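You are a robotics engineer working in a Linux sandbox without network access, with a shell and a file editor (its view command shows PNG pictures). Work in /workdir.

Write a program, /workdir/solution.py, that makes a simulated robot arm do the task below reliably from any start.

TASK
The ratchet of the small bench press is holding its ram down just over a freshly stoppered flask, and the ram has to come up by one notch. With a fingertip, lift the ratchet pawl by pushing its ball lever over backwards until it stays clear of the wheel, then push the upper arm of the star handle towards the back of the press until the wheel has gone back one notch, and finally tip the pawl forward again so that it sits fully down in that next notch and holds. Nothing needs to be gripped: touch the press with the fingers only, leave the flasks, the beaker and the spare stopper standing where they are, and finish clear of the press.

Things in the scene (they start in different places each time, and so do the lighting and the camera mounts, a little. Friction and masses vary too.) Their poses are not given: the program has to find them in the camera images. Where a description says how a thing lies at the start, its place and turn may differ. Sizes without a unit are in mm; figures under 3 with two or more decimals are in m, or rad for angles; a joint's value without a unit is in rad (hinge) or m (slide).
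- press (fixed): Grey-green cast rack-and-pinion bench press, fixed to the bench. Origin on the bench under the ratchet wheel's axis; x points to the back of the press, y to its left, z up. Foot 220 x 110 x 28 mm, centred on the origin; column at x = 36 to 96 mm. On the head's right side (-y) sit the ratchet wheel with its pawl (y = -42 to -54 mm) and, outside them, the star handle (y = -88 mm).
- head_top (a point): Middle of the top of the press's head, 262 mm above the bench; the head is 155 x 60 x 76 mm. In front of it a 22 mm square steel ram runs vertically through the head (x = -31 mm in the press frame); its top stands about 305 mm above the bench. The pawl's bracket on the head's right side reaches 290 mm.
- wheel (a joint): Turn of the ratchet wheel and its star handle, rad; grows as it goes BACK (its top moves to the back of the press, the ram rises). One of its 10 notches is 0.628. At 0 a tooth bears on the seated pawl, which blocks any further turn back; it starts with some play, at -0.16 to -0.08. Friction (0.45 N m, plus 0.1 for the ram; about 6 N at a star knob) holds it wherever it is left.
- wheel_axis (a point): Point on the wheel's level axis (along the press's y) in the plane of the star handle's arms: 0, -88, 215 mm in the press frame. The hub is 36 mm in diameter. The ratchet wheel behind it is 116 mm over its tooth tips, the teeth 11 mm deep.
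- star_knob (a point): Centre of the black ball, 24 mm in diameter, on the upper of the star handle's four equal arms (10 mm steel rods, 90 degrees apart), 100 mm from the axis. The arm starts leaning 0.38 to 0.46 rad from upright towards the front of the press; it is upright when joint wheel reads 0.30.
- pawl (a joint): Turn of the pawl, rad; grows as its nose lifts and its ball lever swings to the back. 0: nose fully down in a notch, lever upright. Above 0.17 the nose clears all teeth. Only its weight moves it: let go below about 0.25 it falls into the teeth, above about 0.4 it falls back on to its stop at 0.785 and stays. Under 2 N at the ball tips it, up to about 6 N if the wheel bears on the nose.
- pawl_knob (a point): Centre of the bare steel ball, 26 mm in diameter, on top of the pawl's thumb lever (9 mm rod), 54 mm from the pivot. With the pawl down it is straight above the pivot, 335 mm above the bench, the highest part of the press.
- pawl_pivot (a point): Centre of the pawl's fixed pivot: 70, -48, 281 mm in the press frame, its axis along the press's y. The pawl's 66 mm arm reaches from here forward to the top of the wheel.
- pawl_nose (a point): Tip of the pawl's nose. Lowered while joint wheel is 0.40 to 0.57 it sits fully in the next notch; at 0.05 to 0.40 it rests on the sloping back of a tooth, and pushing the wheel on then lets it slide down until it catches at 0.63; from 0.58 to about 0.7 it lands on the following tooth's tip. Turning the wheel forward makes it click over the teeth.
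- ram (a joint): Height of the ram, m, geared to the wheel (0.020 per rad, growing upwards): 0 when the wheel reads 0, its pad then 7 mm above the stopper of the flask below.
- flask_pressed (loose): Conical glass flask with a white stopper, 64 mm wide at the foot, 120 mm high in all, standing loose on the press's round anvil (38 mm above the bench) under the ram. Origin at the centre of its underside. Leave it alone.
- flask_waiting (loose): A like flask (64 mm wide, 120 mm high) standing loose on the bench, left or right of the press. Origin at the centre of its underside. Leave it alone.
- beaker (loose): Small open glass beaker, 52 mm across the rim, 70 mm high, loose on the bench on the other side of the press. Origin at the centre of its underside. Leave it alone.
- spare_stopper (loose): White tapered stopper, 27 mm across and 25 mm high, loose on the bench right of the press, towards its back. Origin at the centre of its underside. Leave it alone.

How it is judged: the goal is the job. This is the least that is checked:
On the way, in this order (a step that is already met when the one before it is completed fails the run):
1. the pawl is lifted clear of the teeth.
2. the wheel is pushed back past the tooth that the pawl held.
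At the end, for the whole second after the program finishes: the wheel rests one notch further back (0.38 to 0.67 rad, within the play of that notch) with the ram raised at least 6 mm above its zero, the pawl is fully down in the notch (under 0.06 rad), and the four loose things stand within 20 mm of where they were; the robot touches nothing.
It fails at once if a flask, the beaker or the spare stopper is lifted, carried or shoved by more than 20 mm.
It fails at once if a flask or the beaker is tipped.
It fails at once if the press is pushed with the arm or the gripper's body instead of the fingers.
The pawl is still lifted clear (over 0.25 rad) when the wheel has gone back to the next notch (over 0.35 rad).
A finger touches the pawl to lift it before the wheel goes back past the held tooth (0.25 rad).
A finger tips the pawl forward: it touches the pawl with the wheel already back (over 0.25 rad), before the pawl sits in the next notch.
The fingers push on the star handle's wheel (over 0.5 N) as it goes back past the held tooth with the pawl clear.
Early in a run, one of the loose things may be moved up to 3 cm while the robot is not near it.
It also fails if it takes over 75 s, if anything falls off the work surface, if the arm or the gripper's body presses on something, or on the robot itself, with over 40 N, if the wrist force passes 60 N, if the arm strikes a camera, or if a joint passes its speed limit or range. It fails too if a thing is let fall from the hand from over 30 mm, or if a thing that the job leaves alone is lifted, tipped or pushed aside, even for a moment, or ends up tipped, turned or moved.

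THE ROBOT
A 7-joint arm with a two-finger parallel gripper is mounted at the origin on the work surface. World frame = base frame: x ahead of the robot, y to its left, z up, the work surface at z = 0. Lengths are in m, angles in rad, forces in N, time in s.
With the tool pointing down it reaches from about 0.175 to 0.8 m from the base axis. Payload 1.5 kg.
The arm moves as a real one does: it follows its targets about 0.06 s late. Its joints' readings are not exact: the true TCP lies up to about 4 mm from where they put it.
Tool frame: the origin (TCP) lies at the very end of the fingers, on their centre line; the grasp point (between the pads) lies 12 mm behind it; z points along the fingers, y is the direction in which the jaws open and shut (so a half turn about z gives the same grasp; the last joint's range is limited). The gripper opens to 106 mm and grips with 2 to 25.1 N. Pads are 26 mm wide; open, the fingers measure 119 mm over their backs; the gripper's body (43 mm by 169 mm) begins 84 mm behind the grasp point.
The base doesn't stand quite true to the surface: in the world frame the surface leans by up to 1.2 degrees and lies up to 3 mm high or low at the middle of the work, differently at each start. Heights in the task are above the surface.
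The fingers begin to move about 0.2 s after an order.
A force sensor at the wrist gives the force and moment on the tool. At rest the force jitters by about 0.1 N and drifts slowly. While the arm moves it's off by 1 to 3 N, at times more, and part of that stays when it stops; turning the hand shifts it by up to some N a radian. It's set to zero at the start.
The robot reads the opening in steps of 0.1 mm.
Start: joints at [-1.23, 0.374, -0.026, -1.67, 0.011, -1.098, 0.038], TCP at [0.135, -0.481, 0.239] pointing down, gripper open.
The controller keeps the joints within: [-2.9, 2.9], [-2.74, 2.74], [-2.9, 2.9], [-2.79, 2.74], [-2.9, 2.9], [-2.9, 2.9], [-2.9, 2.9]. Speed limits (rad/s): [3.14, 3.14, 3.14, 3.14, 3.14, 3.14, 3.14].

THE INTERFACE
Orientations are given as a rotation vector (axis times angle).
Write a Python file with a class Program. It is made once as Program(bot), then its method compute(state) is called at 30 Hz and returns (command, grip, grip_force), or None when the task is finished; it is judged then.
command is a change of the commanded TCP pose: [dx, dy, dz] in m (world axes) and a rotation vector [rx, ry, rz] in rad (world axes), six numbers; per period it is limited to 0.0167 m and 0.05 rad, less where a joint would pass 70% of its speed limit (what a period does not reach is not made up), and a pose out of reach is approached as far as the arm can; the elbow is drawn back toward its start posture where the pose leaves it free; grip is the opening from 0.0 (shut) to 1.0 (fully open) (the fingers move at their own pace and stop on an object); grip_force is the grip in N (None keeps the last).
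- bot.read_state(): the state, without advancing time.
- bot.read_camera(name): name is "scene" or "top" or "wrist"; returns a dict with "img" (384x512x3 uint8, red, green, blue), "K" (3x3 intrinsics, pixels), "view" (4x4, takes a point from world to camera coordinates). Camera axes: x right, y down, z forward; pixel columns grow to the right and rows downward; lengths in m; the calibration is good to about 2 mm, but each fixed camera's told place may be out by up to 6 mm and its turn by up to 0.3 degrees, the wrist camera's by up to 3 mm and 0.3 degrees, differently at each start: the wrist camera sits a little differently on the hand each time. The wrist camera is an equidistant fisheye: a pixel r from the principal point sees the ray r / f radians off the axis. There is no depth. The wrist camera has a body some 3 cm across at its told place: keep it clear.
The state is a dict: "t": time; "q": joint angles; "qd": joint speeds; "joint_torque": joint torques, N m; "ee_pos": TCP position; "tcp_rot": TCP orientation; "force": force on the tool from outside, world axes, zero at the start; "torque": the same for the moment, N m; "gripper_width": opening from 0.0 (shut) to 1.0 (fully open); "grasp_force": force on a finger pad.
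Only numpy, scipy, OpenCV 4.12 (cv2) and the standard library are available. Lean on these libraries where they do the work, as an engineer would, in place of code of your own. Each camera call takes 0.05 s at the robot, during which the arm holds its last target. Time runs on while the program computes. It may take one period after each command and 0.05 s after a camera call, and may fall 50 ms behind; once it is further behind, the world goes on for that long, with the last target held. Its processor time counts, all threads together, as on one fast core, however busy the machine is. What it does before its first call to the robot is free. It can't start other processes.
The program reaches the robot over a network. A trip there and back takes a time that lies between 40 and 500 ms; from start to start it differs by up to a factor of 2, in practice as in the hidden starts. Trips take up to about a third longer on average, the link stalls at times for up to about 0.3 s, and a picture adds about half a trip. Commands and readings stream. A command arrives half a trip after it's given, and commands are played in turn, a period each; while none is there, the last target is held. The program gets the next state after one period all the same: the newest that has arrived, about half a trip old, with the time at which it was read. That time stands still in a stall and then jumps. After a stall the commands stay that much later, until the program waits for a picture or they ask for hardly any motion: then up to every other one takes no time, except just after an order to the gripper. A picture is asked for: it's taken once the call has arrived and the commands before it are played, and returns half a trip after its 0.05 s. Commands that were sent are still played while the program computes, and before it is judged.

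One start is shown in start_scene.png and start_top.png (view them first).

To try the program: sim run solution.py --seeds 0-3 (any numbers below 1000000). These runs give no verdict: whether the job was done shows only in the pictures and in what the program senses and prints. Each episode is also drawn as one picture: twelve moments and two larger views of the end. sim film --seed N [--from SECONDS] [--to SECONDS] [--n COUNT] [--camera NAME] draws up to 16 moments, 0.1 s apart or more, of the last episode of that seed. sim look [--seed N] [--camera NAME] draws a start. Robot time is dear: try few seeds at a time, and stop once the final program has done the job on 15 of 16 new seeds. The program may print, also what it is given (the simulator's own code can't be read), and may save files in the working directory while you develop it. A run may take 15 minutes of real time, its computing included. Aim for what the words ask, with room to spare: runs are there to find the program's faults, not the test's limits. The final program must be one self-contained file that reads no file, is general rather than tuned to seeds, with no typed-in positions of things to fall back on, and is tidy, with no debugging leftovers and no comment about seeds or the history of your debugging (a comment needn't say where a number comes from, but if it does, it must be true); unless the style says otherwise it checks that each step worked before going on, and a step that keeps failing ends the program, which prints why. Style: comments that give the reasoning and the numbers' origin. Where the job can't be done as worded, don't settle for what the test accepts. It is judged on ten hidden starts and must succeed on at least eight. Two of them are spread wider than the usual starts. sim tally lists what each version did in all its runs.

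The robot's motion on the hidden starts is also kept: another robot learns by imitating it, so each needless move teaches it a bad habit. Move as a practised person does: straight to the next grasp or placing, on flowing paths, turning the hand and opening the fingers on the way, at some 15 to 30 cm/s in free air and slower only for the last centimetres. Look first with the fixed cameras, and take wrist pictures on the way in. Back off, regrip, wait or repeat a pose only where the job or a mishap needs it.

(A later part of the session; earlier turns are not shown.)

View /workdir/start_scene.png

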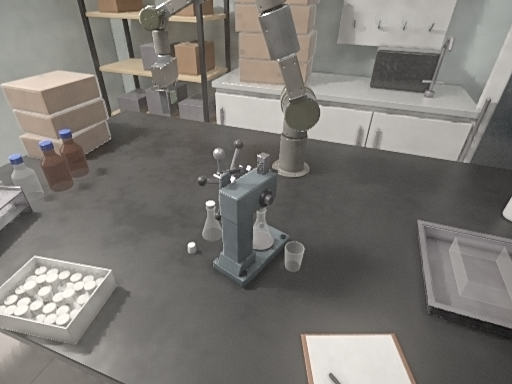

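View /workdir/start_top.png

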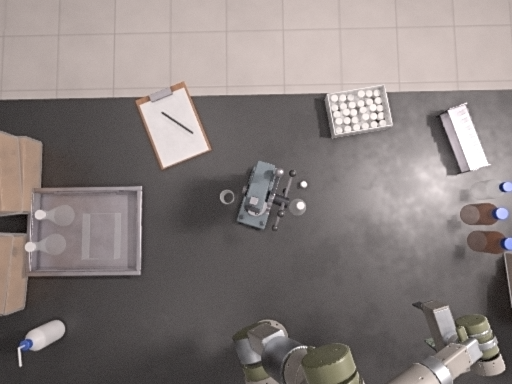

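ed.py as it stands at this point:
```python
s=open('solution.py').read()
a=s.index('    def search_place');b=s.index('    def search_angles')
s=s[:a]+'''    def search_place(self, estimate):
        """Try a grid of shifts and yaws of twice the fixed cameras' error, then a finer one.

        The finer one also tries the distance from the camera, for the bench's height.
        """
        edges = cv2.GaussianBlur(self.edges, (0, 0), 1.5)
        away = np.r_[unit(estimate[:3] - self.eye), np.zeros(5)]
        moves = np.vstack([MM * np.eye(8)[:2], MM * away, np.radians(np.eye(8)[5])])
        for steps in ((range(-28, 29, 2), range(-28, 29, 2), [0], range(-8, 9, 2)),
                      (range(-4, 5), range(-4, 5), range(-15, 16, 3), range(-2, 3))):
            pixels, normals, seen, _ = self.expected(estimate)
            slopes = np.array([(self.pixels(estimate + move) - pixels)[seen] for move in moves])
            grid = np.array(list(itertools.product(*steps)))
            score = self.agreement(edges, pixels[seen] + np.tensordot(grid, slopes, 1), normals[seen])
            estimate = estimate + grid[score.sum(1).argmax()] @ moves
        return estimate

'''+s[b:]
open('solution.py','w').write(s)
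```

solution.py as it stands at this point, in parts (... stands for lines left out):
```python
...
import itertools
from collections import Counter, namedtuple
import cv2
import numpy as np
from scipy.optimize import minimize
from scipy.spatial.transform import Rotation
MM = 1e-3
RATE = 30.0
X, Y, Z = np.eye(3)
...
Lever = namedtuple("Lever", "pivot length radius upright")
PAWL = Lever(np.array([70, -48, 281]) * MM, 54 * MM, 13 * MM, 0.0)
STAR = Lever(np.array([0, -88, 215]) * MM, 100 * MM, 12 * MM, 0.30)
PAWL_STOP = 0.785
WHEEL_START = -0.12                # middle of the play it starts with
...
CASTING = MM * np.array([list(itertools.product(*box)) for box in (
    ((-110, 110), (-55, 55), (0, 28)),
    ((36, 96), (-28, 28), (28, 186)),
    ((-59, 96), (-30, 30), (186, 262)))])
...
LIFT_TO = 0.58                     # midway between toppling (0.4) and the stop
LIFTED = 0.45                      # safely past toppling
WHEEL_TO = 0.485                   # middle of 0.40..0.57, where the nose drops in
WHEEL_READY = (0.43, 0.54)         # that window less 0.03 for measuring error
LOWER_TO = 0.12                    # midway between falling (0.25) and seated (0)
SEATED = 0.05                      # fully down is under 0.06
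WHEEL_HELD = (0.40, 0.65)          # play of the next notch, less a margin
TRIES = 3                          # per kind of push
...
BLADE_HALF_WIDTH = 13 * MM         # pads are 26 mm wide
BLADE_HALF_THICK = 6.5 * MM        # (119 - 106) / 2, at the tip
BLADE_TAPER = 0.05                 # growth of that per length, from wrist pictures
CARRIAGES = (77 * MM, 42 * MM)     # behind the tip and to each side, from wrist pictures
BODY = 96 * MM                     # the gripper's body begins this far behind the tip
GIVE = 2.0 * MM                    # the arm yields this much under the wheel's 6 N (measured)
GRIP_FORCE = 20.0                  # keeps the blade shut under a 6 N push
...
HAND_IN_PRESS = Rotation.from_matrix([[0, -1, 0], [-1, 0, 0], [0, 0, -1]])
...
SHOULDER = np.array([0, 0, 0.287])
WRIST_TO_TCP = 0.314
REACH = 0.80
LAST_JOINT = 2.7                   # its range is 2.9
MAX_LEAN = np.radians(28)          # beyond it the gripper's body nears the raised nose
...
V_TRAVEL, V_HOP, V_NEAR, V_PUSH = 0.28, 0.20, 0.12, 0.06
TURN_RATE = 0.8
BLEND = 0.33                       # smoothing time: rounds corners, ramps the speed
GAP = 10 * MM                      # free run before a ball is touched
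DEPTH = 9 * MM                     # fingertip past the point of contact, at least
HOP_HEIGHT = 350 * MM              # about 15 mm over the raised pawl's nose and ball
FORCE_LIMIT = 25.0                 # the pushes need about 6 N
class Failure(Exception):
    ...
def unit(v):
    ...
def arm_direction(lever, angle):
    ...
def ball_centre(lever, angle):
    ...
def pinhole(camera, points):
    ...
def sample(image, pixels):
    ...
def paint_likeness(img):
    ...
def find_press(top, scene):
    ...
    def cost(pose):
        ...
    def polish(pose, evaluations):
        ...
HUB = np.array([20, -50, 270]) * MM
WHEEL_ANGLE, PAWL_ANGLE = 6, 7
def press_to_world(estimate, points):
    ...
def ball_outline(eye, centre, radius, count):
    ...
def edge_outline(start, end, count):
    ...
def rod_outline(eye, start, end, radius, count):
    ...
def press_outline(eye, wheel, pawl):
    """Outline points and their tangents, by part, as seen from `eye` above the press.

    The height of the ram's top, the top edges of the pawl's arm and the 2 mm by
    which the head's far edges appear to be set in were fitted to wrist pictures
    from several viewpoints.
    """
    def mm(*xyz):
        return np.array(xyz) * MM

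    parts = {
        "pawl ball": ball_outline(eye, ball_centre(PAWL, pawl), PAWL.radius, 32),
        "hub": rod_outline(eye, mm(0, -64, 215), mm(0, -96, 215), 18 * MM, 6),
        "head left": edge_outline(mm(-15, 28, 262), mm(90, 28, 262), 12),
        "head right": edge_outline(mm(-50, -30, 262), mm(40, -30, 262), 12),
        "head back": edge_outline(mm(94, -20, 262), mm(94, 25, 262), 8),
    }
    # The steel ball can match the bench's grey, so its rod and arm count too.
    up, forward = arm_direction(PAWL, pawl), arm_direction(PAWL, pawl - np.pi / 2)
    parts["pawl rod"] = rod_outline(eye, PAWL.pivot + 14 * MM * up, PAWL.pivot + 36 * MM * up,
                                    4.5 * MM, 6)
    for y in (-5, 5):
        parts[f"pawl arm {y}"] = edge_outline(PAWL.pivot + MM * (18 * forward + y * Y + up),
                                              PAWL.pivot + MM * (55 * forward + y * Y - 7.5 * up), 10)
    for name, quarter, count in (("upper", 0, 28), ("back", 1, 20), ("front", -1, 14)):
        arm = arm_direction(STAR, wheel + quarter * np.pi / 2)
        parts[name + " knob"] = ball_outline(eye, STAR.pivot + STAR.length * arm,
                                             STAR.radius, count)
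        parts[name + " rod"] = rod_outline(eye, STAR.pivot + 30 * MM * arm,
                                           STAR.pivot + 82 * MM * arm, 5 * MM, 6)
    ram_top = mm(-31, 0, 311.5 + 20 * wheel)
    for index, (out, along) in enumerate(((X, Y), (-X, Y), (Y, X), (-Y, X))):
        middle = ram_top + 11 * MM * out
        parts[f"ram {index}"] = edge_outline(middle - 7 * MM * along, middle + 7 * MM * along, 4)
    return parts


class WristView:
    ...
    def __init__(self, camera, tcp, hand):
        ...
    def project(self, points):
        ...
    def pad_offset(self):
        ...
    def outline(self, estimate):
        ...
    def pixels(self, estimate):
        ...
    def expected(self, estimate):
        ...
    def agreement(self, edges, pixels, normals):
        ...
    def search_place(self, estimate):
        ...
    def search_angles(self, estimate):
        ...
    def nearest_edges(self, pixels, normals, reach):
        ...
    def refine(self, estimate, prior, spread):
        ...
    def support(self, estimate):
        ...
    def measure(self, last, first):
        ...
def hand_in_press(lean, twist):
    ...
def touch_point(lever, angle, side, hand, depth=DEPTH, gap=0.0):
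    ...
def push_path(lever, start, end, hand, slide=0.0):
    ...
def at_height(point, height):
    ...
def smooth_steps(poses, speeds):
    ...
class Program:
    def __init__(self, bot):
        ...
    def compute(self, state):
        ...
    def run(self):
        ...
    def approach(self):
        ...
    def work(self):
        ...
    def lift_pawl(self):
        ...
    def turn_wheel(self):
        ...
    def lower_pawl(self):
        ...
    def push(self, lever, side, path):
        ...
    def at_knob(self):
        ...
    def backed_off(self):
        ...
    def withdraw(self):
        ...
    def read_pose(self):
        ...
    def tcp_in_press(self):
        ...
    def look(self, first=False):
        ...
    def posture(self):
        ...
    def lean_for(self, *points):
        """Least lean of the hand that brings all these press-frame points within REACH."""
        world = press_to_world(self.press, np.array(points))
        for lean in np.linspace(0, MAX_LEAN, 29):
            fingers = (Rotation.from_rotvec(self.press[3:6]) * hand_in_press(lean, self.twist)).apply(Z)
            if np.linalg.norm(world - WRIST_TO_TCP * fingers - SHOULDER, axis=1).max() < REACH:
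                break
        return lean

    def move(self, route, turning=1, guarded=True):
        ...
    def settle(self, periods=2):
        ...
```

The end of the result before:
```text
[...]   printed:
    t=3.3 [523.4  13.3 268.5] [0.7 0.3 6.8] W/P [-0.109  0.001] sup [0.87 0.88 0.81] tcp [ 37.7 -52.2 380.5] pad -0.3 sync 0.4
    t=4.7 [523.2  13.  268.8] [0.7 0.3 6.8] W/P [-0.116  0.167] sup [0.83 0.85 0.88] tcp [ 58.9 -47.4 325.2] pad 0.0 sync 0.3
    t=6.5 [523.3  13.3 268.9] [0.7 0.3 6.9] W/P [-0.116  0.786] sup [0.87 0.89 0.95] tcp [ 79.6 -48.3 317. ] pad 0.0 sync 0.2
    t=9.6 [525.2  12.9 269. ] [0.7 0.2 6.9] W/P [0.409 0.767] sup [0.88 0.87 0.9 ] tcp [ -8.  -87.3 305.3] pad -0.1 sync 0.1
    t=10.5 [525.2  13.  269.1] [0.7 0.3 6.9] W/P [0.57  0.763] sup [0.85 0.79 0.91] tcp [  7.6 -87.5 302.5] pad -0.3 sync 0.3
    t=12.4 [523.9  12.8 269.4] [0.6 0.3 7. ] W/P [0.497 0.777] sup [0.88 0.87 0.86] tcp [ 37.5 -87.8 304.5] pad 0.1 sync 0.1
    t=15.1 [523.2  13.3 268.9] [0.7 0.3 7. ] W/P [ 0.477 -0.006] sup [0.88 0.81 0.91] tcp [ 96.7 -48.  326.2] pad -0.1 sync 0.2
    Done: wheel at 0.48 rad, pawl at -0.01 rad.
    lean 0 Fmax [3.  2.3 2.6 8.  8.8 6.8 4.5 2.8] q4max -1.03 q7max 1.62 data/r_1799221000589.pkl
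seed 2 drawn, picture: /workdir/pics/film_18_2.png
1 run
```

```bash
cd /workdir; sed -n '1,75p;340,600p' solution.py; python3 -m pyflakes solution.py; awk 'length>101' solution.py; python3 - <<'E'
import pickle,glob,numpy as np
for f in sorted(glob.glob('data/r_*')):
    d=pickle.load(open(f,'rb'));L=d['log']
    print([ (round(float(np.abs(b[0]['qd']).max()),3)) for a,b,c in zip(L,L[2:],L[1:]) if a[2]!=c[2]], max(np.diff([l[0]['t'] for l in L])).round(2))
E
```

```text
"""Let the ram of the bench press up by one notch.

The shut fingers form a flat blade.  It is held square to the press and pushes
three times with the back of a finger: pawl ball back, star knob back, pawl
ball forward.  The fixed cameras find the press to about a centimetre.  A wrist
picture on the way in, and one where each push turns round, is fitted with an
outline model of the press.  That gives the press's pose relative to the fingers
and the angles of wheel and pawl, so each push is checked before the next.

Units are m, rad, s and N.  Press frame: x to its back, y to its left, z up.
"""
import itertools
from collections import Counter, namedtuple

import cv2
import numpy as np
from scipy.optimize import minimize
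from scipy.spatial.transform import Rotation

MM = 1e-3
RATE = 30.0
X, Y, Z = np.eye(3)

# ---- The press (figures from the task text unless noted) ----------------------
# A ball on an arm that swings about the press's y axis and stands straight up
# when its joint reads `upright`.
Lever = namedtuple("Lever", "pivot length radius upright")
PAWL = Lever(np.array([70, -48, 281]) * MM, 54 * MM, 13 * MM, 0.0)
STAR = Lever(np.array([0, -88, 215]) * MM, 100 * MM, 12 * MM, 0.30)
PAWL_STOP = 0.785
WHEEL_START = -0.12                # middle of the play it starts with
# Foot, column and head as boxes; the column's width is judged from pictures.
CASTING = MM * np.array([list(itertools.product(*box)) for box in (
    ((-110, 110), (-55, 55), (0, 28)),
    ((36, 96), (-28, 28), (28, 186)),
    ((-59, 96), (-30, 30), (186, 262)))])

# ---- What each push aims for, and what counts as done -------------------------
LIFT_TO = 0.58                     # midway between toppling (0.4) and the stop
LIFTED = 0.45                      # safely past toppling
WHEEL_TO = 0.485                   # middle of 0.40..0.57, where the nose drops in
WHEEL_READY = (0.43, 0.54)         # that window less 0.03 for measuring error
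LOWER_TO = 0.12                    # midway between falling (0.25) and seated (0)
SEATED = 0.05                      # fully down is under 0.06
WHEEL_HELD = (0.40, 0.65)          # play of the next notch, less a margin
TRIES = 3                          # per kind of push

# ---- Hand and arm -------------------------------------------------------------
BLADE_HALF_WIDTH = 13 * MM         # pads are 26 mm wide
BLADE_HALF_THICK = 6.5 * MM        # (119 - 106) / 2, at the tip
BLADE_TAPER = 0.05                 # growth of that per length, from wrist pictures
CARRIAGES = (77 * MM, 42 * MM)     # behind the tip and to each side, from wrist pictures
BODY = 96 * MM                     # the gripper's body begins this far behind the tip
GIVE = 2.0 * MM                    # the arm yields this much under the wheel's 6 N (measured)
GRIP_FORCE = 20.0                  # keeps the blade shut under a 6 N push
# Jaws along the press's x and the wrist camera out on the handle's side, from
# where it sees both levers beside the fingers.
HAND_IN_PRESS = Rotation.from_matrix([[0, -1, 0], [-1, 0, 0], [0, 0, -1]])
# Fitted to joint and TCP readings.  Shoulder to wrist is 0.839 m with the elbow
# straight; REACH leaves it bent by 0.6 rad so that its speed stays moderate.
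SHOULDER = np.array([0, 0, 0.287])
WRIST_TO_TCP = 0.314
REACH = 0.80
LAST_JOINT = 2.7                   # its range is 2.9
MAX_LEAN = np.radians(28)          # beyond it the gripper's body nears the raised nose

# ---- Motion -------------------------------------------------------------------
V_TRAVEL, V_HOP, V_NEAR, V_PUSH = 0.28, 0.20, 0.12, 0.06
TURN_RATE = 0.8
BLEND = 0.33                       # smoothing time: rounds corners, ramps the speed
GAP = 10 * MM                      # free run before a ball is touched
DEPTH = 9 * MM                     # fingertip past the point of contact, at least
HOP_HEIGHT = 350 * MM              # about 15 mm over the raised pawl's nose and ball
FORCE_LIMIT = 25.0                 # the pushes need about 6 N

            scores.append((score[~of_pawl].sum(), score[of_pawl].sum()))
        best_wheel, best_pawl = np.argmax(scores, axis=0)
        return np.r_[estimate[:6], wheels[best_wheel], pawls[best_pawl]]

    def nearest_edges(self, pixels, normals, reach):
        """Offset (pixels) and weight of the best edge along each normal."""
        step = 0.25
        offsets = np.arange(-8, 8 + step, step)
        profile = sample(self.img, pixels[:, None] + offsets[:, None] * normals[:, None])
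        slope = np.linalg.norm(profile[:, 4:] - profile[:, :-4], axis=2) / np.sqrt(3)
        offsets = offsets[2:-2]
        peak = slope == cv2.dilate(slope, np.ones((1, 9), np.uint8))
        best = (peak * np.sqrt(slope) * np.exp(-0.5 * (offsets / reach) ** 2)).argmax(1)
        strength = slope[np.arange(len(best)), best]
        return offsets[best], strength / (strength + 4.0)

    def refine(self, estimate, prior, spread):
        """Pull the outline on to the picture's edges, looking ever closer to it."""
        for reach in (3.0, 2.0, 1.5, 1.5):
            pixels, normals, seen, _ = self.expected(estimate)
            offsets, weights = self.nearest_edges(pixels, normals, reach)
            # Linear in the small step, which is counted in units of `spread`.
            slopes = np.array([((self.pixels(estimate + 0.01 * move) - pixels) * normals).sum(1)
                               for move in np.diag(spread)]).T / 0.01
            step = np.zeros(8)
            for _ in range(6):     # Cauchy reweighting discounts edges of other things
                trust = weights * seen / np.hypot(1, (slopes @ step - offsets) * 3 / reach)
                step = np.linalg.lstsq(np.vstack([trust[:, None] * slopes, np.eye(8)]),
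                                       np.r_[trust * offsets, (prior - estimate) / spread],
                                       rcond=None)[0]
            estimate = estimate + step * spread
        return estimate

    def support(self, estimate):
        """Share of the visible outline that lies on an edge: whole, star knobs, pawl."""
        pixels, normals, seen, names = self.expected(estimate)
        nearby = pixels + np.array([-1, 0, 1])[:, None, None] * normals
        hit = (self.agreement(self.edges, nearby, normals).max(0) > 0.4) & seen
        groups = (seen, seen & np.char.endswith(names, "knob"),
                  seen & np.char.startswith(names, "pawl"))
        return np.array([hit[group].sum() / max(group.sum(), 12) for group in groups])

    def measure(self, last, first):
        """New estimate and its support, starting from the last estimate."""
        if first:
            # Place open; tilt within the bench's lean; pawl down and wheel in its play.
            spread = np.r_[[10 * MM] * 3, 0.012, 0.012, 0.05, 0.04, 0.005]
            start = self.search_place(last)
            prior = np.r_[start[:3], last[3:5], start[5:]]
        else:
            # The press is fixed: only the arm's reading errors shift it a little.
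            spread = np.r_[[1.5 * MM] * 3, [0.004] * 3, 0.2, 0.2]
            start = prior = self.search_angles(last)
        estimate = self.refine(start, prior, spread)
        return estimate, self.support(estimate)


# ==== Motion ===================================================================

def hand_in_press(lean, twist):
    """The hand pointing down, turned by `twist`, its tips swung to the back by `lean`."""
    return Rotation.from_rotvec(-lean * Y) * Rotation.from_rotvec(twist * Z) * HAND_IN_PRESS


def touch_point(lever, angle, side, hand, depth=DEPTH, gap=0.0):
    """TCP (press frame) at which the blade, pushing to side * x, is `gap` off the ball."""
    stand_off = lever.radius + BLADE_HALF_THICK + BLADE_TAPER * depth + gap
    return ball_centre(lever, angle) + hand.apply([0, side * stand_off, depth])


def push_path(lever, start, end, hand, slide=0.0):
    """TCP points that carry the ball along its arc, preceded by a free lead-in point.

    The pushed side of a ball rolls upwards by its radius per rad.  A finger that
    starts deeper and rises by `slide` per rad keeps friction from braking it.
    """
    side = np.sign(end - start)
    extra = slide * abs(end - start)
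    lead_in = touch_point(lever, start, side, hand, DEPTH + 1.3 * extra, GAP)
    return [lead_in] + [touch_point(lever, angle, side, hand, DEPTH + deeper) for angle, deeper
                        in zip(np.linspace(start, end, 8), np.linspace(extra, 0, 8))]


def at_height(point, height):
    return np.r_[point[:2], height]


def smooth_steps(poses, speeds):
    """Per-period changes that run through `poses` (position, rotation vector).

    Each leg has its own speed; a moving average then rounds the corners and
    ramps the speed, without changing where the path ends.
    """
    legs = np.diff(poses, axis=0)
    durations = np.maximum(np.linalg.norm(legs[:, :3], axis=1) / speeds,
                           np.linalg.norm(legs[:, 3:], axis=1) / TURN_RATE)
    times = np.r_[0, np.cumsum(durations + 1e-6)]
    ticks = np.arange(np.ceil(times[-1] * RATE) + 1) / RATE
    window = np.hanning(round(BLEND * RATE) + 2)[1:-1]
    return np.array([np.convolve(np.diff(np.interp(ticks, times, axis)), window / window.sum())
                     for axis in poses.T]).T


class Program:
    def __init__(self, bot):
        self.bot = bot
        self.state = None
        self.press = None          # the estimate
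        self.tcp = self.hand = None    # pose the next move starts from
        self.lean = self.twist = 0.0
        self.last_push = None      # (lever, side) of the push that the fingers stand at
        self.commands = self.run()

    def compute(self, state):
        self.state = state
        command = next(self.commands, None)
        return None if command is None else (command, 0.0, GRIP_FORCE)

    # -- the job --

    def run(self):
        try:
            yield from self.approach()
            yield from self.work()
            print(f"Done: wheel at {self.press[WHEEL_ANGLE]:.2f} rad, "
                  f"pawl at {self.press[PAWL_ANGLE]:.2f} rad.")
        except Failure as failure:
            print(f"Giving up: {failure}.")
        if self.last_push is not None:
            yield from self.withdraw()

    def approach(self):
        """Find the press and go to just above the start of the first push."""
        x, y, yaw = find_press(self.bot.read_camera("top"), self.bot.read_camera("scene"))
        turn = Rotation.from_rotvec(yaw * Z)
        self.press = np.r_[turn.apply(HUB) + [x, y, 0], turn.as_rotvec(), WHEEL_START, 0.0]
        self.tcp, self.hand = self.read_pose()

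        # Holding the hand square takes the last joint to about 1.7 rad plus the angle
        # by which the press is turned clockwise from the line of the arm.  Beyond
        # LAST_JOINT the hand stays a little askew, which pushing on a ball forgives.
        self.twist = max(1.7 + np.arctan2(y, x) - yaw - LAST_JOINT, 0.0)

        # 25 mm over the top of the pawl's ball: more than the fixed cameras' error.
        above = at_height(touch_point(PAWL, 0.0, 1, self.posture(), gap=GAP + 5 * MM), 373 * MM)
        lift_end = touch_point(PAWL, LIFT_TO, 1, self.posture())
        self.lean = self.lean_for(above, at_height(lift_end, HOP_HEIGHT))
        # Gain the height early, so that the last 15 cm pass level over the handle.
        way_back = unit(at_height(self.tcp_in_press() - above, 0))
        yield from self.move([(above + 0.15 * way_back, V_TRAVEL),
                              (above + 0.02 * way_back, V_TRAVEL), (above, V_NEAR)], 2)
        yield from self.look(first=True)

    def work(self):
        """Make whichever push the measured angles call for, until the pawl holds."""
        tries = Counter()
        while True:
            wheel, pawl = self.press[6:]
            if pawl < SEATED and WHEEL_HELD[0] < wheel < WHEEL_HELD[1]:
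                return
            if wheel < WHEEL_READY[0] and pawl < LIFTED:
                name, push = "lifting the pawl", self.lift_pawl
            elif not WHEEL_READY[0] <= wheel <= WHEEL_READY[1]:
                name, push = "turning the wheel", self.turn_wheel
            else:
                name, push = "lowering the pawl", self.lower_pawl
            tries[name] += 1
            if tries[name] > TRIES:
                raise Failure(f"{name} failed {TRIES} times (wheel {wheel:.2f}, pawl {pawl:.2f} rad)")
            yield from push()
            yield from self.look()

    def lift_pawl(self):
        # No slide: here the ball runs downhill, and a deeper tip would meet its rod.
        path = push_path(PAWL, self.press[PAWL_ANGLE], LIFT_TO, self.posture())
        yield from self.push(PAWL, 1, path)

    def turn_wheel(self):
        wheel = self.press[WHEEL_ANGLE]
        side = np.sign(WHEEL_TO - wheel)
        path = push_path(STAR, wheel, WHEEL_TO, self.posture(), slide=STAR.radius)
        if self.at_knob() and self.last_push[1] == side and abs(WHEEL_TO - wheel) < 0.15:
            # Stopped a little short and still at the knob: push on by what is missing.
            rest = ball_centre(STAR, WHEEL_TO) - ball_centre(STAR, wheel)
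            yield from self.move([(self.tcp_in_press() + rest, V_PUSH)])
        else:
            yield from self.push(STAR, side, [point + side * GIVE * X for point in path])

    def lower_pawl(self):
        # A lifted pawl lies on its stop at 45 degrees, where friction that drags
        # the ball down could lock it.  Rising a little faster than the ball rolls
        # makes the friction help instead.
        pawl = self.press[PAWL_ANGLE]
        pawl = PAWL_STOP if pawl > LIFTED else max(pawl, LOWER_TO + 0.05)
        for _ in range(3):     # the path depends a little on the lean that it needs
            path = push_path(PAWL, pawl, LOWER_TO, self.posture(), slide=1.1 * PAWL.radius)
            self.lean = max(self.lean, self.lean_for(at_height(path[0], HOP_HEIGHT)))
        yield from self.push(PAWL, -1, path)

    def push(self, lever, side, path):
        """Leave the last ball, hop over the levers, come down beside this one and push."""
        route = []
        if self.last_push is not None:
            # An upright pawl ball stands 15 mm higher than a raised pawl.
            height = HOP_HEIGHT + (0 if self.press[PAWL_ANGLE] > LIFTED else 15 * MM)
            off = self.backed_off()
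            route = [(off, V_NEAR), (at_height(off, height), V_HOP),
                     (at_height(path[0], height), V_HOP)]
        route += [(path[0], V_NEAR)] + [(point, V_PUSH) for point in path[1:]]
        turning = 3 if self.last_push is not None else 1
        self.last_push = (lever, side)
        yield from self.move(route, turning)

    def at_knob(self):
        return self.last_push is not None and self.last_push[0] is STAR

    def backed_off(self):
        """Where the fingers are, drawn back and up from the ball that they last pushed."""
        return self.tcp_in_press() + 8 * MM * (Z - self.last_push[1] * X)

    def withdraw(self):
        """Rise off the ball, then up and out to the handle's side, 5 cm over the press."""
        self.tcp, self.hand = self.read_pose()
        off = at_height(self.backed_off(), max(self.tcp_in_press()[2], HOP_HEIGHT) + 5 * MM)
        clear = at_height(off - 30 * MM * (X + Y), 400 * MM)
        yield from self.move([(off, V_NEAR), (clear, V_HOP)], guarded=False)
        yield from self.settle()

    # -- sensing --

    def read_pose(self):
        state = self.bot.read_state()
        return np.array(state["ee_pos"]), Rotation.from_rotvec(state["tcp_rot"])

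    def tcp_in_press(self):
        return Rotation.from_rotvec(self.press[3:6]).inv().apply(self.tcp - self.press[:3]) + HUB

    def look(self, first=False):
        """Update the estimate from a wrist picture; a poor fit gets another picture."""
        for _ in range(TRIES):
            yield from self.settle(4 if first else 2)
            camera = self.bot.read_camera("wrist")
            pose = self.read_pose()
            # The next move starts from this reading, so that its error cancels with
            # the camera's; but not at the knob, where the arm is still sprung.
            if not self.at_knob():
                self.tcp, self.hand = pose
            estimate, support = WristView(camera, *pose).measure(self.press, first)
            if support[0] > 0.5 and support.min() > 0.3:
                self.press = estimate
                return
        raise Failure(f"the press's outline does not fit the wrist picture (support {support.round(2)})")

    # -- moving --

    def posture(self):
        return hand_in_press(self.lean, self.twist)

    def lean_for(self, *points):
        """Least lean of the hand that brings all these press-frame points within REACH."""
        world = press_to_world(self.press, np.array(points))
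    places = np.stack(np.meshgrid(np.arange(0.25, 0.85, 0.01), np.arange(-0.45, 0.45, 0.01), 0.15), -1)
                                              PAWL.pivot + MM * (55 * forward + y * Y - 7.5 * up), 10)
            score = self.agreement(edges, pixels[seen] + np.tensordot(grid, slopes, 1), normals[seen])
                raise Failure(f"{name} failed {TRIES} times (wheel {wheel:.2f}, pawl {pawl:.2f} rad)")
        raise Failure(f"the press's outline does not fit the wrist picture (support {support.round(2)})")
            fingers = (Rotation.from_rotvec(self.press[3:6]) * hand_in_press(lean, self.twist)).apply(Z)
        """Follow (press-frame point, speed) pairs, turning the hand over the first `turning` legs."""
[0.01, 0.002, 0.008, 0.003] 0.28
[0.006, 0.003, 0.002, 0.004] 0.34
[0.006, 0.006, 0.002, 0.004] 0.48
[0.004, 0.007, 0.003, 0.008] 0.54
[0.003, 0.003, 0.002, 0.003] 0.37
[0.002, 0.008, 0.004, 0.006] 0.46
[0.003, 0.003, 0.003, 0.004] 0.47
[0.003, 0.004, 0.004, 0.003, 0.01, 0.004, 0.002] 0.32
```

```bash
cd /workdir; cat > ed.py <<'E'
s=open('solution.py').read()
def rep(a,b,n=1):
    global s
    assert s.count(a)==n,(a,s.count(a))
    s=s.replace(a,b)
rep('''    places = np.stack(np.meshgrid(np.arange(0.25, 0.85, 0.01), np.arange(-0.45, 0.45, 0.01), 0.15), -1)
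    places = places.reshape(1, -1, 3)
''','''    grid = np.meshgrid(np.arange(0.25, 0.85, 0.01), np.arange(-0.45, 0.45, 0.01), 0.15)
    places = np.stack(grid, axis=-1).reshape(1, -1, 3)
''')
rep('''        parts[f"pawl arm {y}"] = edge_outline(PAWL.pivot + MM * (18 * forward + y * Y + up),
                                              PAWL.pivot + MM * (55 * forward + y * Y - 7.5 * up), 10)
''','''        side = PAWL.pivot + y * MM * Y
        parts[f"pawl arm {y}"] = edge_outline(side + MM * (18 * forward + up),
                                              side + MM * (55 * forward - 7.5 * up), 10)
''')
rep('''            score = self.agreement(edges, pixels[seen] + np.tensordot(grid, slopes, 1), normals[seen])
''','''            tried = pixels[seen] + np.tensordot(grid, slopes, 1)
            score = self.agreement(edges, tried, normals[seen])
''')
rep('''times (wheel {wheel''','''times "
                              f"(wheel {wheel''')
rep('''wrist picture (support {''','''wrist picture "
                      f"(support {''')
rep('''        for lean in np.linspace(0, MAX_LEAN, 29):
            fingers = (Rotation.from_rotvec(self.press[3:6]) * hand''','''        turn = Rotation.from_rotvec(self.press[3:6])
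        for lean in np.linspace(0, MAX_LEAN, 29):
            fingers = (turn * hand''')
rep('''turning the hand over the first `turning` legs''','''the hand turns over `turning` legs''')
rep('pairs, the hand','pairs; the hand')
rep('''The fixed cameras find the press to about a centimetre.  A wrist''','''The fixed cameras find the press to within about 15 mm.  A wrist''')
rep('''# Foot, column and head as boxes; the column's width is judged from pictures.''','''# Foot, column and head as boxes.  The column's width, and the head ending flush
# with the column's back, are judged from pictures.''')
rep('''            if support[0] > 0.5 and''','''            # Right fits have about 0.85 of the outline on edges, wrong ones 0.2 to 0.4.
            if support[0] > 0.5 and''')
s=s.replace('HUB','ANCHOR')
open('solution.py','w').write(s)
E
python3 ed.py; sed -i 's/HUB/ANCHOR/g' tail.txt off.py trace.py; grep -n ANCHOR solution.py; sim run solution.py --seeds 100-107
```

```text
167:# An estimate is a vector: position of the ANCHOR point (3), the press's rotation
170:ANCHOR = np.array([20, -50, 270]) * MM
175:    return Rotation.from_rotvec(estimate[3:6]).apply(points - ANCHOR) + estimate[:3]
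277:        parts = press_outline((self.eye - estimate[:3]) @ turn + ANCHOR, *estimate[6:])
280:        return (points - ANCHOR) @ turn.T + estimate[:3], tangents @ turn.T, names
478:        self.press = np.r_[turn.apply(ANCHOR) + [x, y, 0], turn.as_rotvec(), WHEEL_START, 0.0]
579:        return Rotation.from_rotvec(self.press[3:6]).inv().apply(self.tcp - self.press[:3]) + ANCHOR
seed 100: ran (13.92 s, 0.34 s of it while the program computed)
  peaks (forces smoothed over 0.04 s; joint_speed as a share of its limit): {'wrist_N': 6.57, 'joint_speed': 0.3}
  printed:
    Done: wheel at 0.48 rad, pawl at 0.01 rad.
seed 101: ran (13.6 s, 0.44 s of it while the program computed)
  peaks (forces smoothed over 0.04 s; joint_speed as a share of its limit): {'wrist_N': 7.15, 'joint_speed': 0.3}
  printed:
    Done: wheel at 0.48 rad, pawl at -0.01 rad.
seed 102: ran (14.11 s, 0.4 s of it while the program computed)
  peaks (forces smoothed over 0.04 s; joint_speed as a share of its limit): {'wrist_N': 7.01, 'joint_speed': 0.31}
  printed:
    Done: wheel at 0.48 rad, pawl at 0.01 rad.
seed 103: ran (13.6 s, 0.42 s of it while the program computed)
  peaks (forces smoothed over 0.04 s; joint_speed as a share of its limit): {'wrist_N': 6.79, 'joint_speed': 0.25}
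  printed:
    Done: wheel at 0.47 rad, pawl at 0.01 rad.
seed 104: ran (14.05 s, 0.44 s of it while the program computed)
  peaks (forces smoothed over 0.04 s; joint_speed as a share of its limit): {'wrist_N': 6.43, 'joint_speed': 0.31}
  printed:
    Done: wheel at 0.47 rad, pawl at 0.02 rad.
seed 105: ran (14.42 s, 0.41 s of it while the program computed)
  peaks (forces smoothed over 0.04 s; joint_speed as a share of its limit): {'wrist_N': 6.59, 'joint_speed': 0.29}
  printed:
    Done: wheel at 0.48 rad, pawl at 0.01 rad.
seed 106: ran (13.41 s, 0.44 s of it while the program computed)
  peaks (forces smoothed over 0.04 s; joint_speed as a share of its limit): {'wrist_N': 6.94, 'joint_speed': 0.32}
  printed:
    Done: wheel at 0.48 rad, pawl at 0.00 rad.
seed 107: ran (14.3 s, 0.38 s of it while the program computed)
  peaks (forces smoothed over 0.04 s; joint_speed as a share of its limit): {'wrist_N': 6.37, 'joint_speed': 0.28}
  printed:
    Done: wheel at 0.48 rad, pawl at -0.00 rad.
seed 100 drawn, picture: /workdir/pics/film_26_100.png
seed 101 drawn, picture: /workdir/pics/film_26_101.png
seed 102 drawn, picture: /workdir/pics/film_26_102.png
seed 103 drawn, picture: /workdir/pics/film_26_103.png
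seed 104 drawn, picture: /workdir/pics/film_26_104.png
seed 105 drawn, picture: /workdir/pics/film_26_105.png
seed 106 drawn, picture: /workdir/pics/film_26_106.png
seed 107 drawn, picture: /workdir/pics/film_26_107.png
8 run
```

```bash
cd /workdir; sim run solution.py --seeds 108-115 | grep -v drawn; sim tally; python3 - <<'E'
import glob,cv2,numpy as np
fs=sorted(glob.glob('pics/film_*_1[01][0-9].png'),key=lambda f:f[-7:])
ims=[cv2.imread(f) for f in fs];print(len(ims))
w=[cv2.resize(i[675+120:675+360,180:500],None,fx=1.5,fy=1.5,interpolation=cv2.INTER_CUBIC) for i in ims]
cv2.imwrite('z.png',np.vstack([np.hstack(w[i:i+4]) for i in range(0,16,4)]))
w=[np.hstack([i[40:200,50:240],i[490:650,950:1140]]) for i in ims]
cv2.imwrite('z2.png',cv2.resize(np.vstack([np.hstack(w[i:i+4]) for i in range(0,16,4)]),None,fx=1.3,fy=1.3,interpolation=cv2.INTER_CUBIC))
E
```

View /workdir/z.png

View /workdir/z2.png

```text
seed 108: ran (13.84 s, 0.42 s of it while the program computed)
  peaks (forces smoothed over 0.04 s; joint_speed as a share of its limit): {'wrist_N': 7.19, 'joint_speed': 0.28}
  printed:
    Done: wheel at 0.47 rad, pawl at -0.00 rad.
seed 109: ran (13.93 s, 0.42 s of it while the program computed)
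  peaks (forces smoothed over 0.04 s; joint_speed as a share of its limit): {'wrist_N': 8.09, 'joint_speed': 0.31}
  printed:
    Done: wheel at 0.48 rad, pawl at 0.00 rad.
seed 110: ran (14.31 s, 0.36 s of it while the program computed)
  peaks (forces smoothed over 0.04 s; joint_speed as a share of its limit): {'wrist_N': 6.55, 'joint_speed': 0.24}
  printed:
    Done: wheel at 0.48 rad, pawl at -0.01 rad.
seed 111: ran (13.77 s, 0.41 s of it while the program computed)
  peaks (forces smoothed over 0.04 s; joint_speed as a share of its limit): {'wrist_N': 6.02, 'joint_speed': 0.22}
  printed:
    Done: wheel at 0.47 rad, pawl at 0.01 rad.
seed 112: ran (13.95 s, 0.37 s of it while the program computed)
  peaks (forces smoothed over 0.04 s; joint_speed as a share of its limit): {'wrist_N': 7.62, 'joint_speed': 0.31}
  printed:
    Done: wheel at 0.49 rad, pawl at -0.01 rad.
seed 113: ran (12.78 s, 0.42 s of it while the program computed)
  peaks (forces smoothed over 0.04 s; joint_speed as a share of its limit): {'wrist_N': 7.13, 'joint_speed': 0.29}
  printed:
    Done: wheel at 0.47 rad, pawl at -0.00 rad.
seed 114: ran (13.61 s, 0.46 s of it while the program computed)
  peaks (forces smoothed over 0.04 s; joint_speed as a share of its limit): {'wrist_N': 6.34, 'joint_speed': 0.26}
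  printed:
    Done: wheel at 0.48 rad, pawl at -0.00 rad.
seed 115: ran (14.07 s, 0.35 s of it while the program computed)
  peaks (forces smoothed over 0.04 s; joint_speed as a share of its limit): {'wrist_N': 6.23, 'joint_speed': 0.24}
  printed:
    Done: wheel at 0.47 rad, pawl at 0.01 rad.
8 run
version 1, grab.py: 8 runs, on seeds 0-7; peak wrist force 0 N, highest fall 0 mm, largest shift of a thing to be left alone 0 mm
version 2, fly.py: 2 runs, on seeds 0-1; peak wrist force 4 N, highest fall 0 mm, largest shift of a thing to be left alone 0 mm
version 3, dev.py: 2 runs, on seeds 0-1; peak wrist force 14 N, highest fall 0 mm, largest shift of a thing to be left alone 0 mm
version 4, dev.py: 4 runs, on seeds 4-7; peak wrist force 7 N, highest fall 0 mm, largest shift of a thing to be left alone 0 mm
version 5, dev1.py: 1 runs, on seeds 4; peak wrist force 7 N, highest fall 0 mm, largest shift of a thing to be left alone 0 mm
version 6, dev2.py: 1 runs, on seeds 2; peak wrist force 8 N, highest fall 0 mm, largest shift of a thing to be left alone 0 mm
version 7, solution.py as it stands: 16 runs, on seeds 100-115; peak wrist force 8 N, highest fall 0 mm, largest shift of a thing to be left alone 0 mm
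16
```

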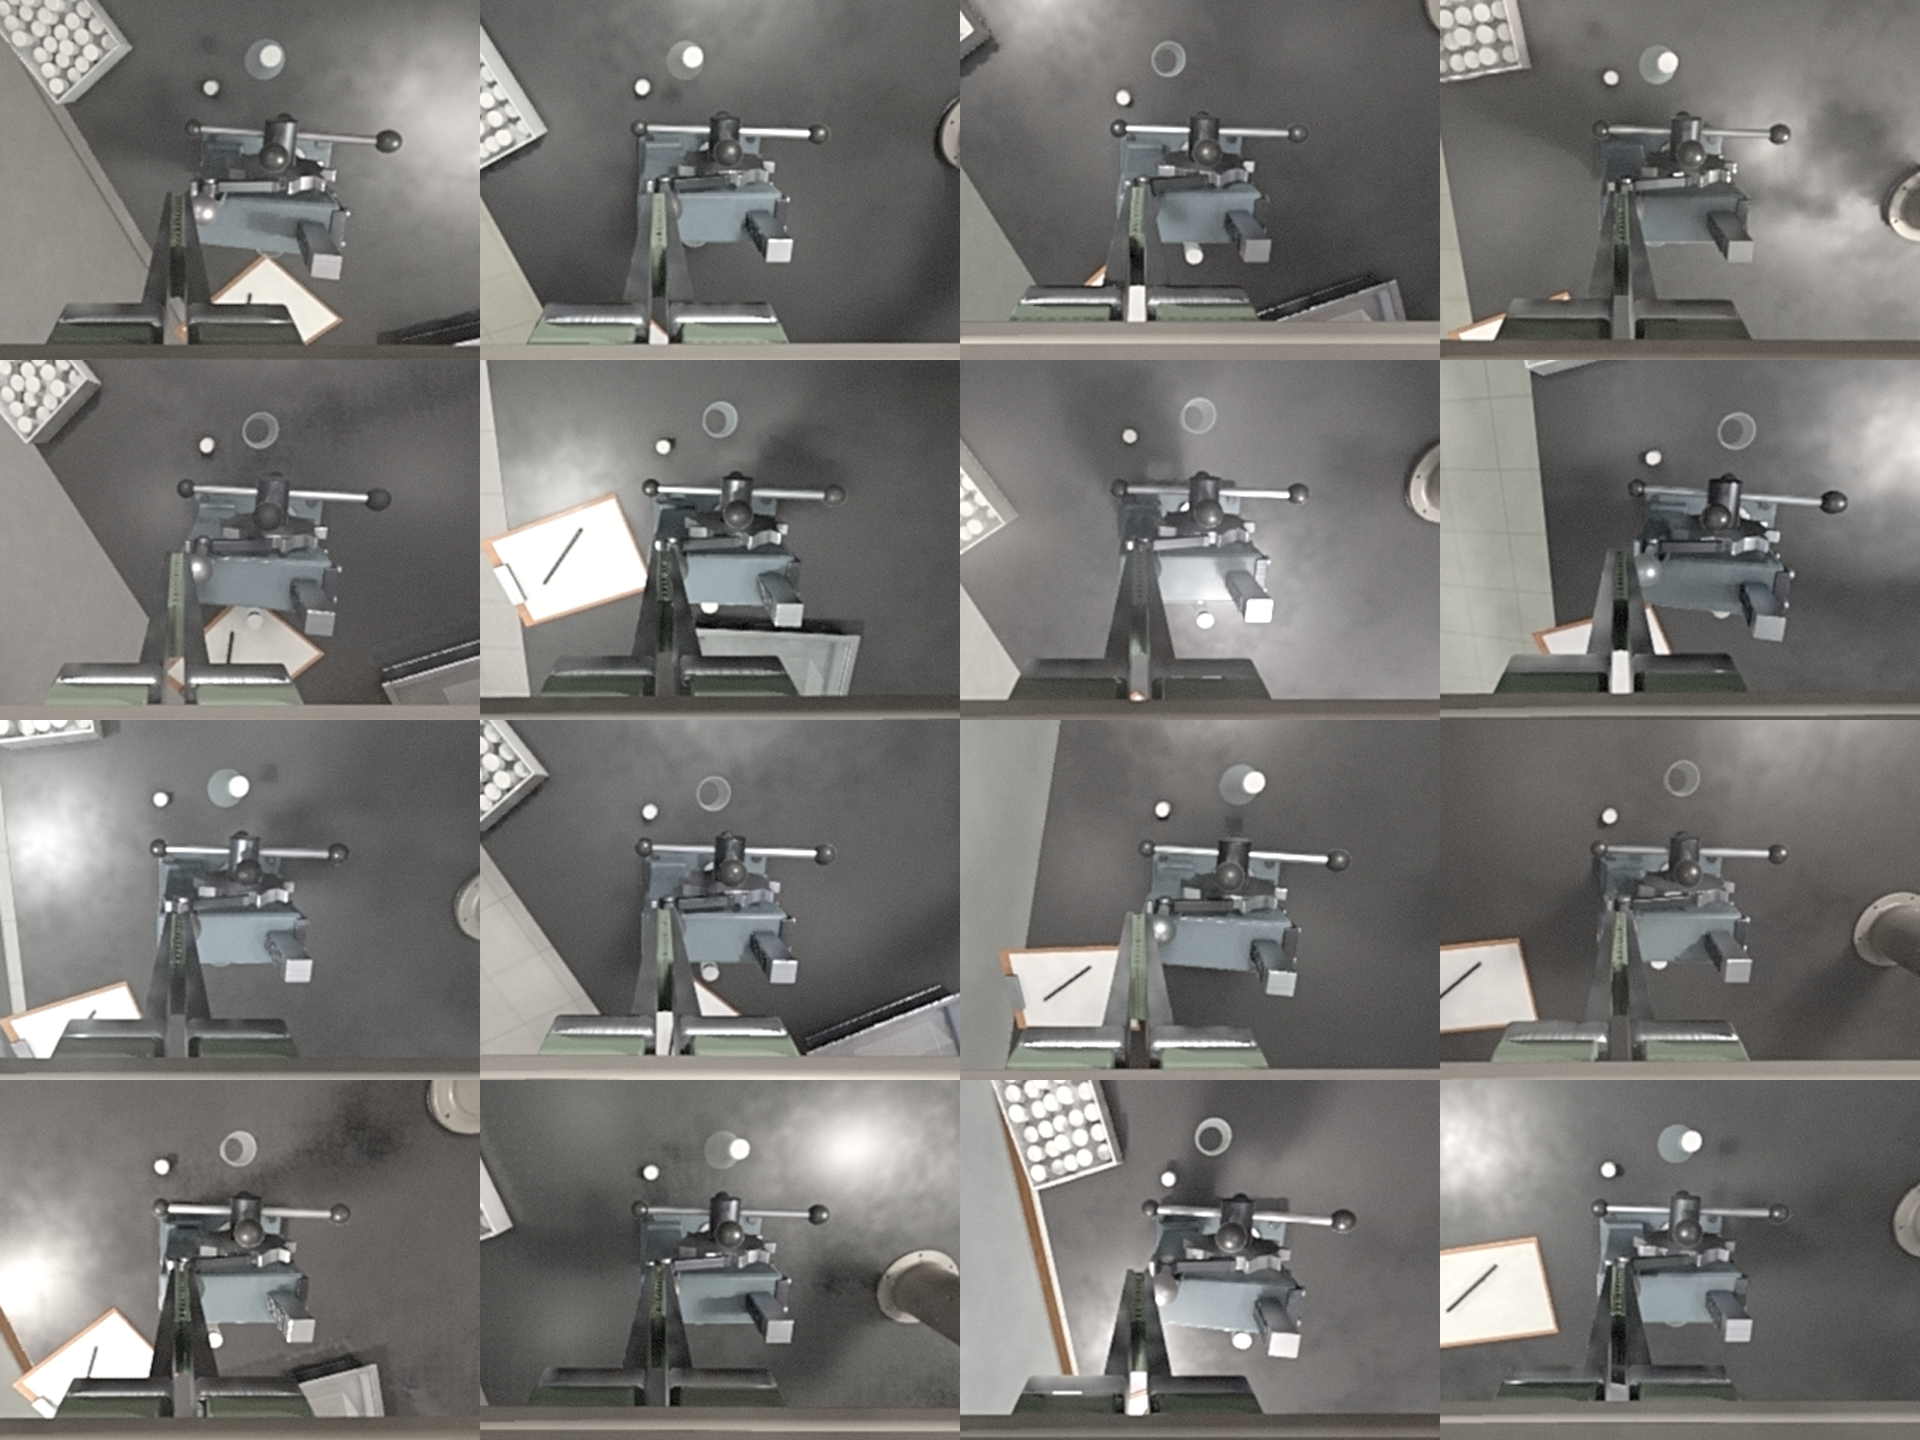

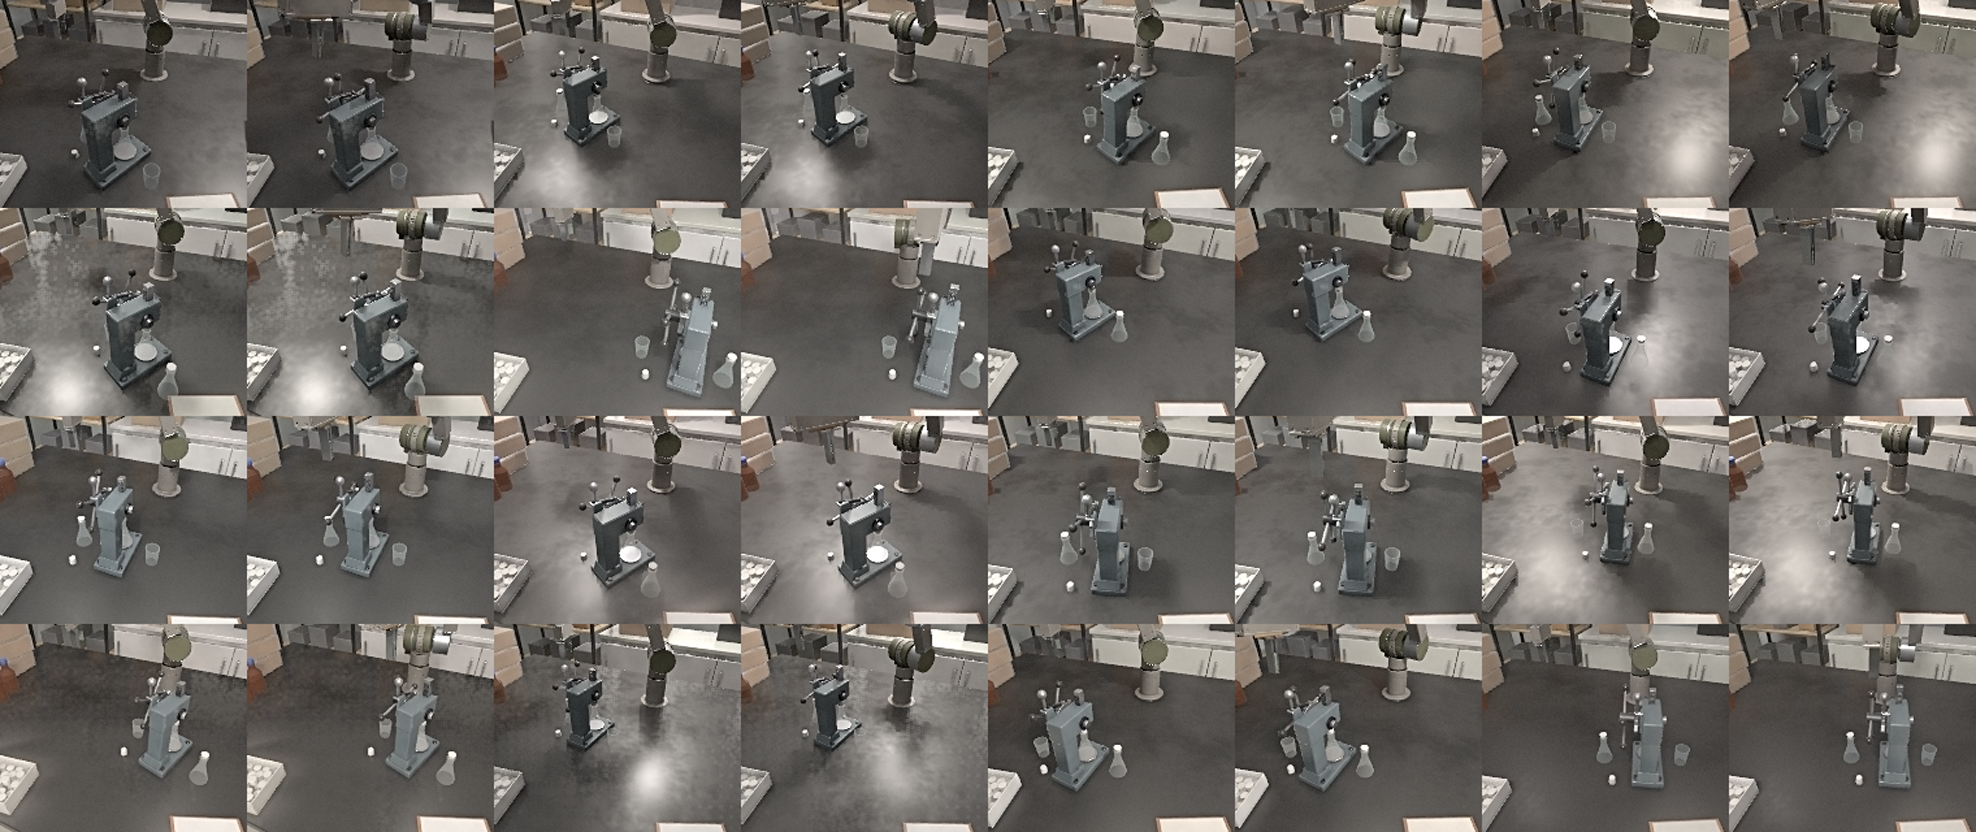

